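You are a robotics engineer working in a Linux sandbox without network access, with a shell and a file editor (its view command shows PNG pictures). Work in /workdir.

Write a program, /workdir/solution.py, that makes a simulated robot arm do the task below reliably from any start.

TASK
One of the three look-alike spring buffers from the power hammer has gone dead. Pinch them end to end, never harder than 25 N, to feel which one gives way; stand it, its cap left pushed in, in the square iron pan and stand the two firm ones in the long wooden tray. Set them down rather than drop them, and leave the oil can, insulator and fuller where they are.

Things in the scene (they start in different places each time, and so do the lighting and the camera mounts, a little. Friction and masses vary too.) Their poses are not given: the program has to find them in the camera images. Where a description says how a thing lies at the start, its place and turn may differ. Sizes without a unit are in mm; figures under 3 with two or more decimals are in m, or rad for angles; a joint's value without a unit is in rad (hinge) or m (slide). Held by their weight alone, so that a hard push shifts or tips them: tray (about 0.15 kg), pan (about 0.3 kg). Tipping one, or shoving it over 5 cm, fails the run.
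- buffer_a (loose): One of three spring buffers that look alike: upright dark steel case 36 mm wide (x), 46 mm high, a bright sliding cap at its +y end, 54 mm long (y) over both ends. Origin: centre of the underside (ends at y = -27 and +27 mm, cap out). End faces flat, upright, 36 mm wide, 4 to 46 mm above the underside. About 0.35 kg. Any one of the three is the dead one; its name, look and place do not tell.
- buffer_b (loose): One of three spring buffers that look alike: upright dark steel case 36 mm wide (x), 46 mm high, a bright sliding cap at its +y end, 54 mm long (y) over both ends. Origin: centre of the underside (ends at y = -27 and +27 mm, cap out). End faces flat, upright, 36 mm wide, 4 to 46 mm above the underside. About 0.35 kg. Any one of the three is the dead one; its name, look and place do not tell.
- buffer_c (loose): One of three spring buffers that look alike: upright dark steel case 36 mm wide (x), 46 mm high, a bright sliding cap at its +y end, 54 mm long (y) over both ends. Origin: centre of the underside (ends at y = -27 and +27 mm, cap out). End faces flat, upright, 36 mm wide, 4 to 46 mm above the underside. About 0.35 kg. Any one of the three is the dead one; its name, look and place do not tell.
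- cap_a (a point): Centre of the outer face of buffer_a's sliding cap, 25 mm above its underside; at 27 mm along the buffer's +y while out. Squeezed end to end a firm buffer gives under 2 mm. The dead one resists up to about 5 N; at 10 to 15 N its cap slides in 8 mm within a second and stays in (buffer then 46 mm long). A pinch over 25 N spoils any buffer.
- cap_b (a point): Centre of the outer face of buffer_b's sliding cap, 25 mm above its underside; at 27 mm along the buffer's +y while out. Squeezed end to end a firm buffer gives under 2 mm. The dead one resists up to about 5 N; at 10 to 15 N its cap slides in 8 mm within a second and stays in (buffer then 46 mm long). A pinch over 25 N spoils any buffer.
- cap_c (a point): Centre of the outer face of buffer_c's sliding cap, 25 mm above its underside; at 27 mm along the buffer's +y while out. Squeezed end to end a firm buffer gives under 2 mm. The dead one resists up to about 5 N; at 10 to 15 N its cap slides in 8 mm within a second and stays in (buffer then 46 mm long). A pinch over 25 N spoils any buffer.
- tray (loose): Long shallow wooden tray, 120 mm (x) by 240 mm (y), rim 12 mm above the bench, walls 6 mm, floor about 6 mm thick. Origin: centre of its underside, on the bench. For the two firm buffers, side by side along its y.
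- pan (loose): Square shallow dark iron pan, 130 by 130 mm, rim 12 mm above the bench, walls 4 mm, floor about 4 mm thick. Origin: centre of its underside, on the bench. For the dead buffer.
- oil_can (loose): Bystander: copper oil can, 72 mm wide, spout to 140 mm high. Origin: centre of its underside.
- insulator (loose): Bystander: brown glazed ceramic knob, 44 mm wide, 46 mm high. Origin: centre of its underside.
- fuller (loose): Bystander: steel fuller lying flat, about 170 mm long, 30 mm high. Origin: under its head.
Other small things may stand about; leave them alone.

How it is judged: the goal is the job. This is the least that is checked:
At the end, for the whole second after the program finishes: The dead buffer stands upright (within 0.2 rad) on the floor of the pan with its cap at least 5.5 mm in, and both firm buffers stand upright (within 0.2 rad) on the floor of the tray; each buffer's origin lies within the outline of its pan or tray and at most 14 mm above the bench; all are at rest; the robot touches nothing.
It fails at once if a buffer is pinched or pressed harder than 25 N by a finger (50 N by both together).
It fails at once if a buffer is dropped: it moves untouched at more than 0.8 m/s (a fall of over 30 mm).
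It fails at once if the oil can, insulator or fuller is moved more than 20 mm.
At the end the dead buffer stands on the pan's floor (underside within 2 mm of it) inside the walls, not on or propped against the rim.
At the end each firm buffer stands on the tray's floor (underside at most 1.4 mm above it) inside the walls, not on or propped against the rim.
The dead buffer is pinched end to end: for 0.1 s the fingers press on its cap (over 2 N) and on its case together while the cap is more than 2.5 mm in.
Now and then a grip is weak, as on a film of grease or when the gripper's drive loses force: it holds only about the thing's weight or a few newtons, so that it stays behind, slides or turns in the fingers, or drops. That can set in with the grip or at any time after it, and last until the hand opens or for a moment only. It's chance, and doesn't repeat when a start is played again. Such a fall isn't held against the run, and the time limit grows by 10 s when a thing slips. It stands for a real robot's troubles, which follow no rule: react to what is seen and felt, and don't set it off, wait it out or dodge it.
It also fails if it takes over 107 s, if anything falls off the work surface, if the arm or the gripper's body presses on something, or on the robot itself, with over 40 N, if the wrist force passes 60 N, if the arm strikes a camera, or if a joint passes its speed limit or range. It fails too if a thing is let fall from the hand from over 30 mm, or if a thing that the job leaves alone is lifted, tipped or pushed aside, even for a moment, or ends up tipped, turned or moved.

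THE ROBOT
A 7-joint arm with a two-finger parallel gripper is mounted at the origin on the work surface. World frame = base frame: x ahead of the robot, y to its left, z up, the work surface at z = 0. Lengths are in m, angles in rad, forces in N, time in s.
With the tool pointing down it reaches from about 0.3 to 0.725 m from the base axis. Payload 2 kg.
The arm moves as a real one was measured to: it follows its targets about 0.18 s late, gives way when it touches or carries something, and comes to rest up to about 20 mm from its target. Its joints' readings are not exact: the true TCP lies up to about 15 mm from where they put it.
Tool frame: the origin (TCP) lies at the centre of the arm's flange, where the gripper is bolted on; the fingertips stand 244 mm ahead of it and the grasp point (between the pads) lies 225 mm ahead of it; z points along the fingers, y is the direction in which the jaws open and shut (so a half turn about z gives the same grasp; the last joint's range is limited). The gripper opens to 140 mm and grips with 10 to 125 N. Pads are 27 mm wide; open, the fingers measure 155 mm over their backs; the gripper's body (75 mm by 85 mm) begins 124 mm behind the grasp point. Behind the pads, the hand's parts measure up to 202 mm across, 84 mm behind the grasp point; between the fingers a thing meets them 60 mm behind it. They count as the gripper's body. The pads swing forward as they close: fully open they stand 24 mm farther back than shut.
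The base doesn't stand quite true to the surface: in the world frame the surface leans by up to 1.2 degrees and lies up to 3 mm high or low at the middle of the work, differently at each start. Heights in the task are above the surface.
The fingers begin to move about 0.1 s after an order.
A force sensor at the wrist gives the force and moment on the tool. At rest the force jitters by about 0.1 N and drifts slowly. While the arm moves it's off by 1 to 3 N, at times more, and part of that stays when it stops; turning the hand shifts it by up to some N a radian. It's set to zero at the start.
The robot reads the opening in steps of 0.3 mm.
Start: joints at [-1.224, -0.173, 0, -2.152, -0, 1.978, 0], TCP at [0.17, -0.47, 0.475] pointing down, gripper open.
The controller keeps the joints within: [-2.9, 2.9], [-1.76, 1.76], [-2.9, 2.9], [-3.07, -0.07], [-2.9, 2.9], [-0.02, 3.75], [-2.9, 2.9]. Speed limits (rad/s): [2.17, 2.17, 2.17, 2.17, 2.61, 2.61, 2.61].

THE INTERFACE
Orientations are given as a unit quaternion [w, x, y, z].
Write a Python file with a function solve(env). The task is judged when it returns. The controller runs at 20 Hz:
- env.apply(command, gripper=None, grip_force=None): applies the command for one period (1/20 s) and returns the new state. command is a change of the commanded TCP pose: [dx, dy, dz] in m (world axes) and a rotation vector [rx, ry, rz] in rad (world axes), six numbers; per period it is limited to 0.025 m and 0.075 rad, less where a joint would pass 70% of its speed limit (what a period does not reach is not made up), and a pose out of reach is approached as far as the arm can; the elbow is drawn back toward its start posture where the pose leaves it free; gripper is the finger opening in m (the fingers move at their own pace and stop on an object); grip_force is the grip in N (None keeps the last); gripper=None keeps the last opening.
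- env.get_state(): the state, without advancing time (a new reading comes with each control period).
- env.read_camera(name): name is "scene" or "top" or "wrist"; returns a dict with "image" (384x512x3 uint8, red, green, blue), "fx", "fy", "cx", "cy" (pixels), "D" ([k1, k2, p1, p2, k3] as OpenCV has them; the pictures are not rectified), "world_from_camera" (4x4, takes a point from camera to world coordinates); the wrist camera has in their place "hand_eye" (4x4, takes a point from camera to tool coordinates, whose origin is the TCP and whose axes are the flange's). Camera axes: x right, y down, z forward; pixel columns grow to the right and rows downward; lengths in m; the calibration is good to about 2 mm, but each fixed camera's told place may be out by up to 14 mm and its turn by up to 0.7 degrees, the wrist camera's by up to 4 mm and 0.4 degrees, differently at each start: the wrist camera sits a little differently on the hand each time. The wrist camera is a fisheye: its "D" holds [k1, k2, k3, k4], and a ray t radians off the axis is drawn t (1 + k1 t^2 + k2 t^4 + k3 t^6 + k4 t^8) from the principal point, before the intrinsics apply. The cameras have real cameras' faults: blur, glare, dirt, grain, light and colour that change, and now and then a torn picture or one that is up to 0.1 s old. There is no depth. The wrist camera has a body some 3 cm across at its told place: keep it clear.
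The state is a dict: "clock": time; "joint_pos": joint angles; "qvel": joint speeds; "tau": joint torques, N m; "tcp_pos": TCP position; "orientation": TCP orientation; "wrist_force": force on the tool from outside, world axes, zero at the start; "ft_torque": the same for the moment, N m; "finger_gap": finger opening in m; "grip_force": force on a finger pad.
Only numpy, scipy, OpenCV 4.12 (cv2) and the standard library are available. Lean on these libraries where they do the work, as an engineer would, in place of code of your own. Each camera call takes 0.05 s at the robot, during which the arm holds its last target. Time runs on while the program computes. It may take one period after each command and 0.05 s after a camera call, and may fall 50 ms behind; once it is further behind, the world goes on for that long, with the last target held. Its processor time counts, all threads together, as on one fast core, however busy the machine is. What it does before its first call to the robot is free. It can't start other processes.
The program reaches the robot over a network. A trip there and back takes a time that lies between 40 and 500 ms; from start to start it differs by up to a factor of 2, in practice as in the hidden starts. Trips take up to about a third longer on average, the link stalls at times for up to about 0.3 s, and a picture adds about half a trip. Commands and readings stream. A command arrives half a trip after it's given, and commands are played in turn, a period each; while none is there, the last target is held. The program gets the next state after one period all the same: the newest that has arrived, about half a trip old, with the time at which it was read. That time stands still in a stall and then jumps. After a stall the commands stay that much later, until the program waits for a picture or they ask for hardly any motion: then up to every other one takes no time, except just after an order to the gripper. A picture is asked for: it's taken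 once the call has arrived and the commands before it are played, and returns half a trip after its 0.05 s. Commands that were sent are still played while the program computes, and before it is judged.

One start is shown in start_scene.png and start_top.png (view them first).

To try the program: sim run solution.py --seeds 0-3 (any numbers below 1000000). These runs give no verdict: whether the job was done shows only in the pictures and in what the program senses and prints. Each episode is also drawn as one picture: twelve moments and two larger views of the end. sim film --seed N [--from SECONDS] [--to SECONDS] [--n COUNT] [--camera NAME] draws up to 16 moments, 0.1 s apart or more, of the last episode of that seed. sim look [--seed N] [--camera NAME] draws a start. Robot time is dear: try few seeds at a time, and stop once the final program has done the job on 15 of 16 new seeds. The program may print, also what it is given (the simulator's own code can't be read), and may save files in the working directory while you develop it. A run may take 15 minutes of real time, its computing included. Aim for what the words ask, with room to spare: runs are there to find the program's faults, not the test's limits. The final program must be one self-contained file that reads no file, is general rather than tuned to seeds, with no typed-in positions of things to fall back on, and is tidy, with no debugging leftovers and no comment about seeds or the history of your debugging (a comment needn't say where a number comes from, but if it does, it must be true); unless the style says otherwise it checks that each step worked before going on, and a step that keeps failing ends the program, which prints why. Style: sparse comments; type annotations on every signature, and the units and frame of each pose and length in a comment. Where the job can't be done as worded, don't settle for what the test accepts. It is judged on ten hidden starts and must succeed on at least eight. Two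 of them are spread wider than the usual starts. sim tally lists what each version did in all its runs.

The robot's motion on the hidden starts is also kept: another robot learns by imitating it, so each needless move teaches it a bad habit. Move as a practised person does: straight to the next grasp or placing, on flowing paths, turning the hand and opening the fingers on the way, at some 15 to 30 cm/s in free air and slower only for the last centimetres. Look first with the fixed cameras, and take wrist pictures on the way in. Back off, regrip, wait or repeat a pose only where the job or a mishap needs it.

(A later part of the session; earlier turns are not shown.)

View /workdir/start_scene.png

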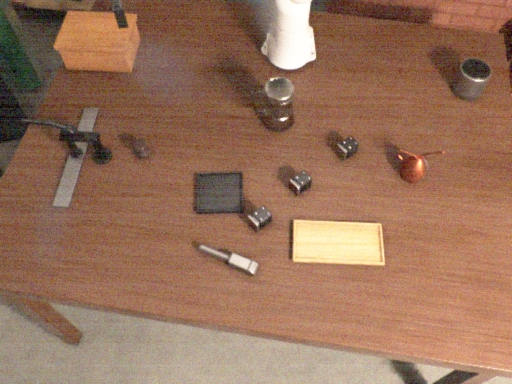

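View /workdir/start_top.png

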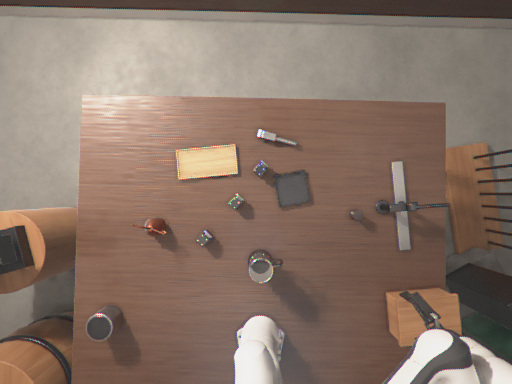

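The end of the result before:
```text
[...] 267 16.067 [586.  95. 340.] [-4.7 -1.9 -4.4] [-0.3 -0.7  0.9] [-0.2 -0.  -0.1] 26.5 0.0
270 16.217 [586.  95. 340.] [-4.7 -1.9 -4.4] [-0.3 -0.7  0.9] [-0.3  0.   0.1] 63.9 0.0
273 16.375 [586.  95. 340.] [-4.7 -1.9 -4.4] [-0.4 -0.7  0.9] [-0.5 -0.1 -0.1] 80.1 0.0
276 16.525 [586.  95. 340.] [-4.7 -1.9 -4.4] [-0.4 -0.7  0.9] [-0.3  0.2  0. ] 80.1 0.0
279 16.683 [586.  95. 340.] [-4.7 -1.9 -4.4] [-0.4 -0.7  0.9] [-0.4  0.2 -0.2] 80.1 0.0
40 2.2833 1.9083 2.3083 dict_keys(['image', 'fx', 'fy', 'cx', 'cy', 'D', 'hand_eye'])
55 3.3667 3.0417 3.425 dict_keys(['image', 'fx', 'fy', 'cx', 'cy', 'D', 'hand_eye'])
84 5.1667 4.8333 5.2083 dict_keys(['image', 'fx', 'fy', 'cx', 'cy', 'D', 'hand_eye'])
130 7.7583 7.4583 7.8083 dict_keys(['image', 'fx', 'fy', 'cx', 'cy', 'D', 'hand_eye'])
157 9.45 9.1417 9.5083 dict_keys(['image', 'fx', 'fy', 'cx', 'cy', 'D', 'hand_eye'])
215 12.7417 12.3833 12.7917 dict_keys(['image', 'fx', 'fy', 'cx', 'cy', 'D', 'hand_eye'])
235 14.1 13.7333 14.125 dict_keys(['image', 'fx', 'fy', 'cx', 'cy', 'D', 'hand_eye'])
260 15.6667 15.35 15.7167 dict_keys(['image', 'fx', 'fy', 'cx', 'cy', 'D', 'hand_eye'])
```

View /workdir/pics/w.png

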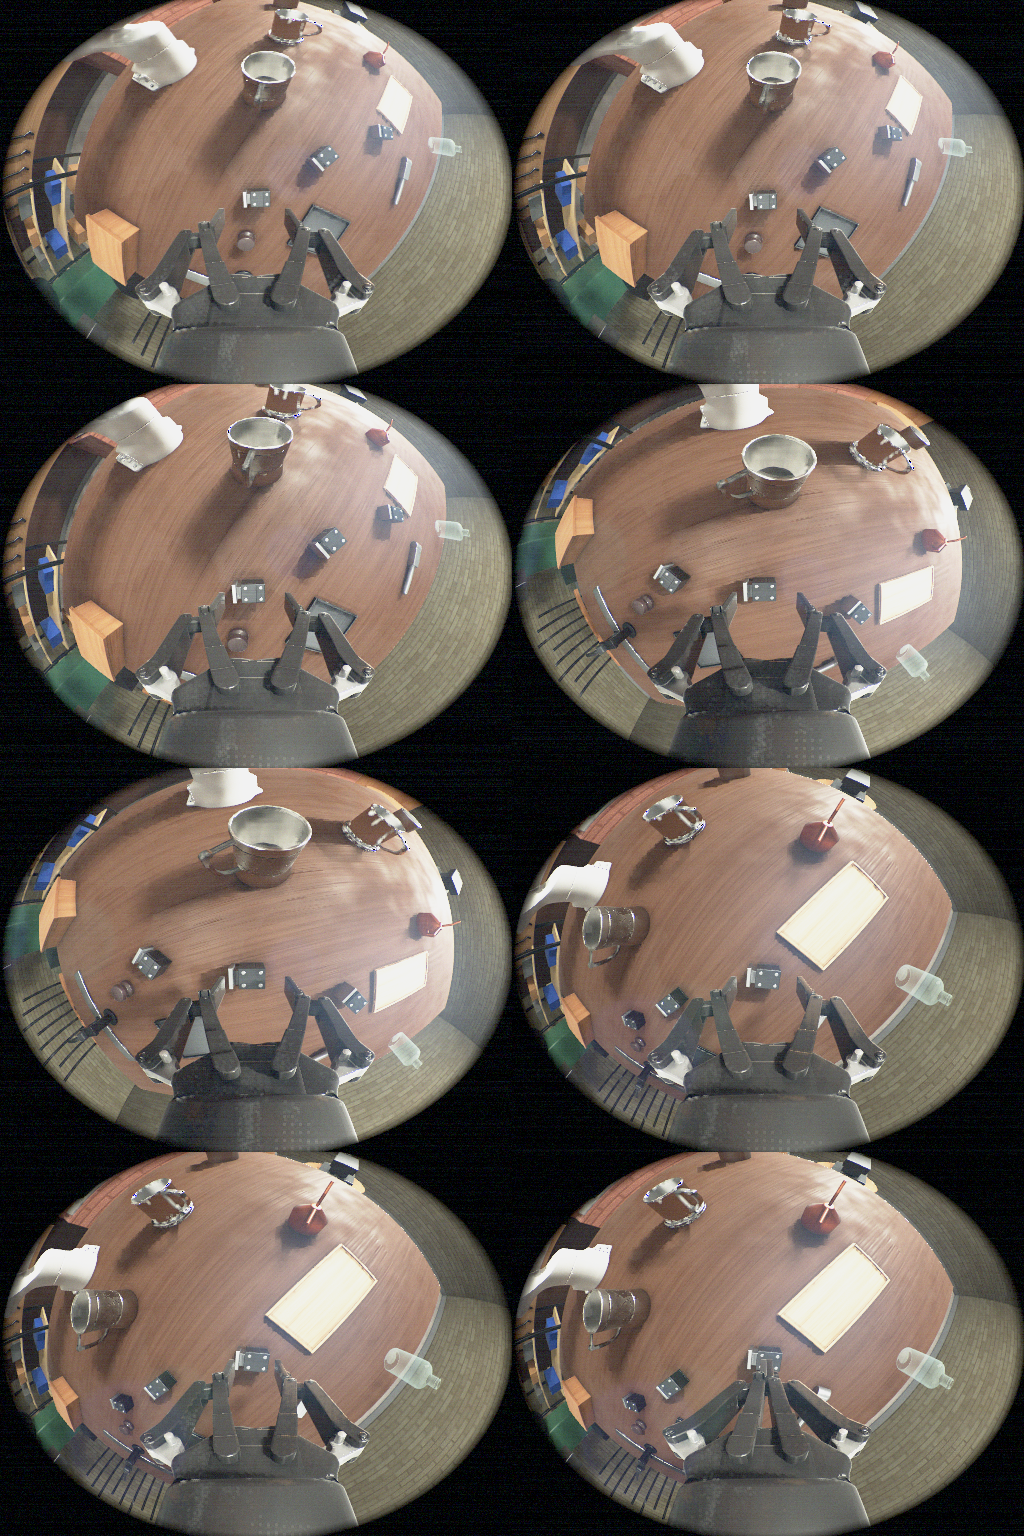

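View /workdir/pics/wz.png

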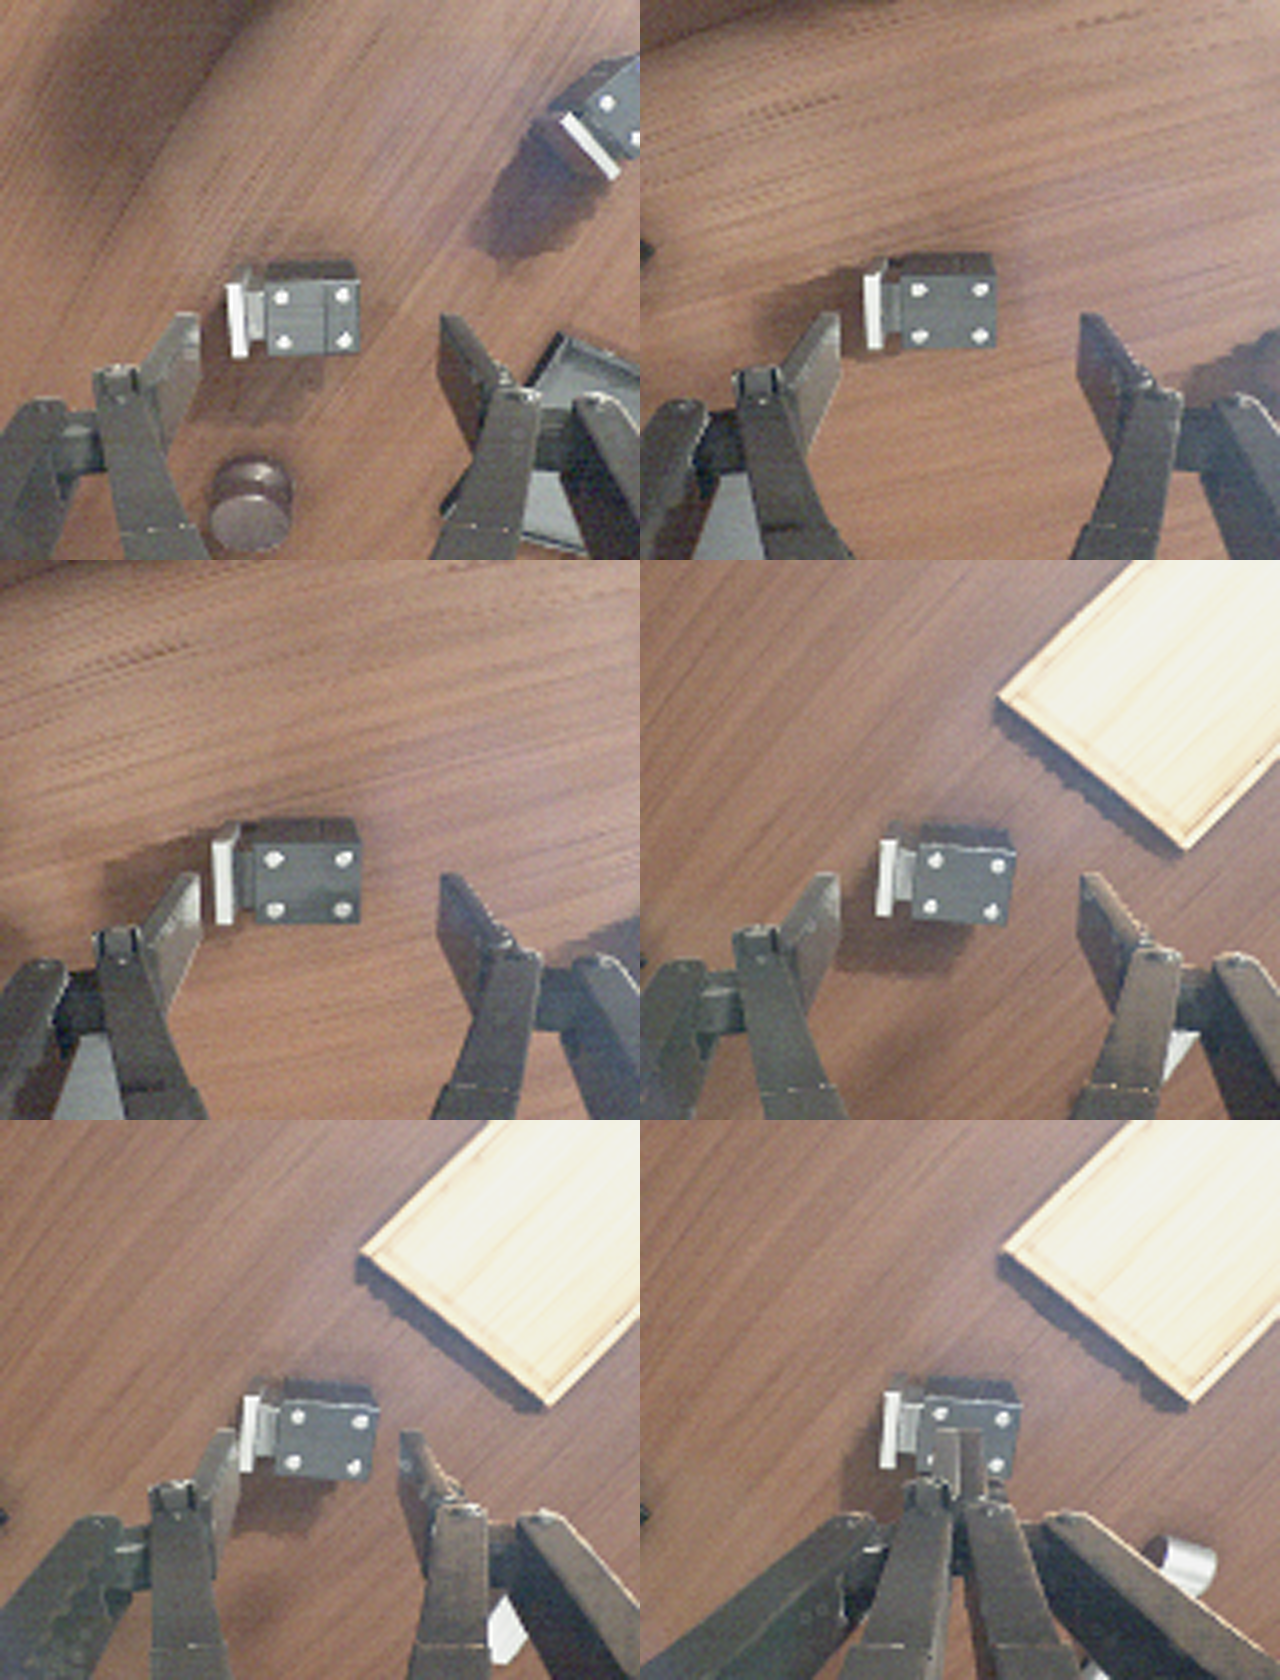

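```bash
cd /workdir; cat > t1.py <<'E'
import pickle,numpy as np,cv2
from scipy.spatial.transform import Rotation as Ro
log,pics=pickle.load(open('e/ex1.pkl','rb'))
out=[]
for (c,s,k),(x,y,yaw) in zip(pics[1:7],[(.407,-.232,-1.05)]*2+[(.482,-.077,-.26)]*2+[(.586,.095,-.9)]*2):
    T=np.eye(4);T[:3,:3]=Ro.from_quat(s['orientation'],scalar_first=True).as_matrix();T[:3,3]=s['tcp_pos']
    T=np.linalg.inv(T@c['hand_eye'])
    g=np.arange(-250,250)*0.0002
    V,U=np.meshgrid(g,g)
    P=np.stack([x+np.cos(yaw)*U-np.sin(yaw)*V,y+np.sin(yaw)*U+np.cos(yaw)*V,0*U+.046],-1).reshape(-1,3)
    p=P@T[:3,:3].T+T[:3,3]
    K=np.array([[c['fx'],0,c['cx']],[0,c['fy'],c['cy']],[0,0,1]])
    uv=cv2.fisheye.projectPoints(p[None],np.zeros(3),np.zeros(3),K,c['D'])[0].reshape(500,500,2).astype(np.float32)
    m=cv2.remap(c['image'],uv,None,cv2.INTER_CUBIC)
    m[::50,::5]=(0,255,0);m[::5,::50]=(0,255,0)
    out.append(m)
cv2.imwrite('pics/r.png',np.vstack([np.hstack(out[:3]),np.hstack(out[3:])])[...,::-1])
E
python3 t1.py
```

View /workdir/pics/r.png

View /workdir/pics/film_21_0.png

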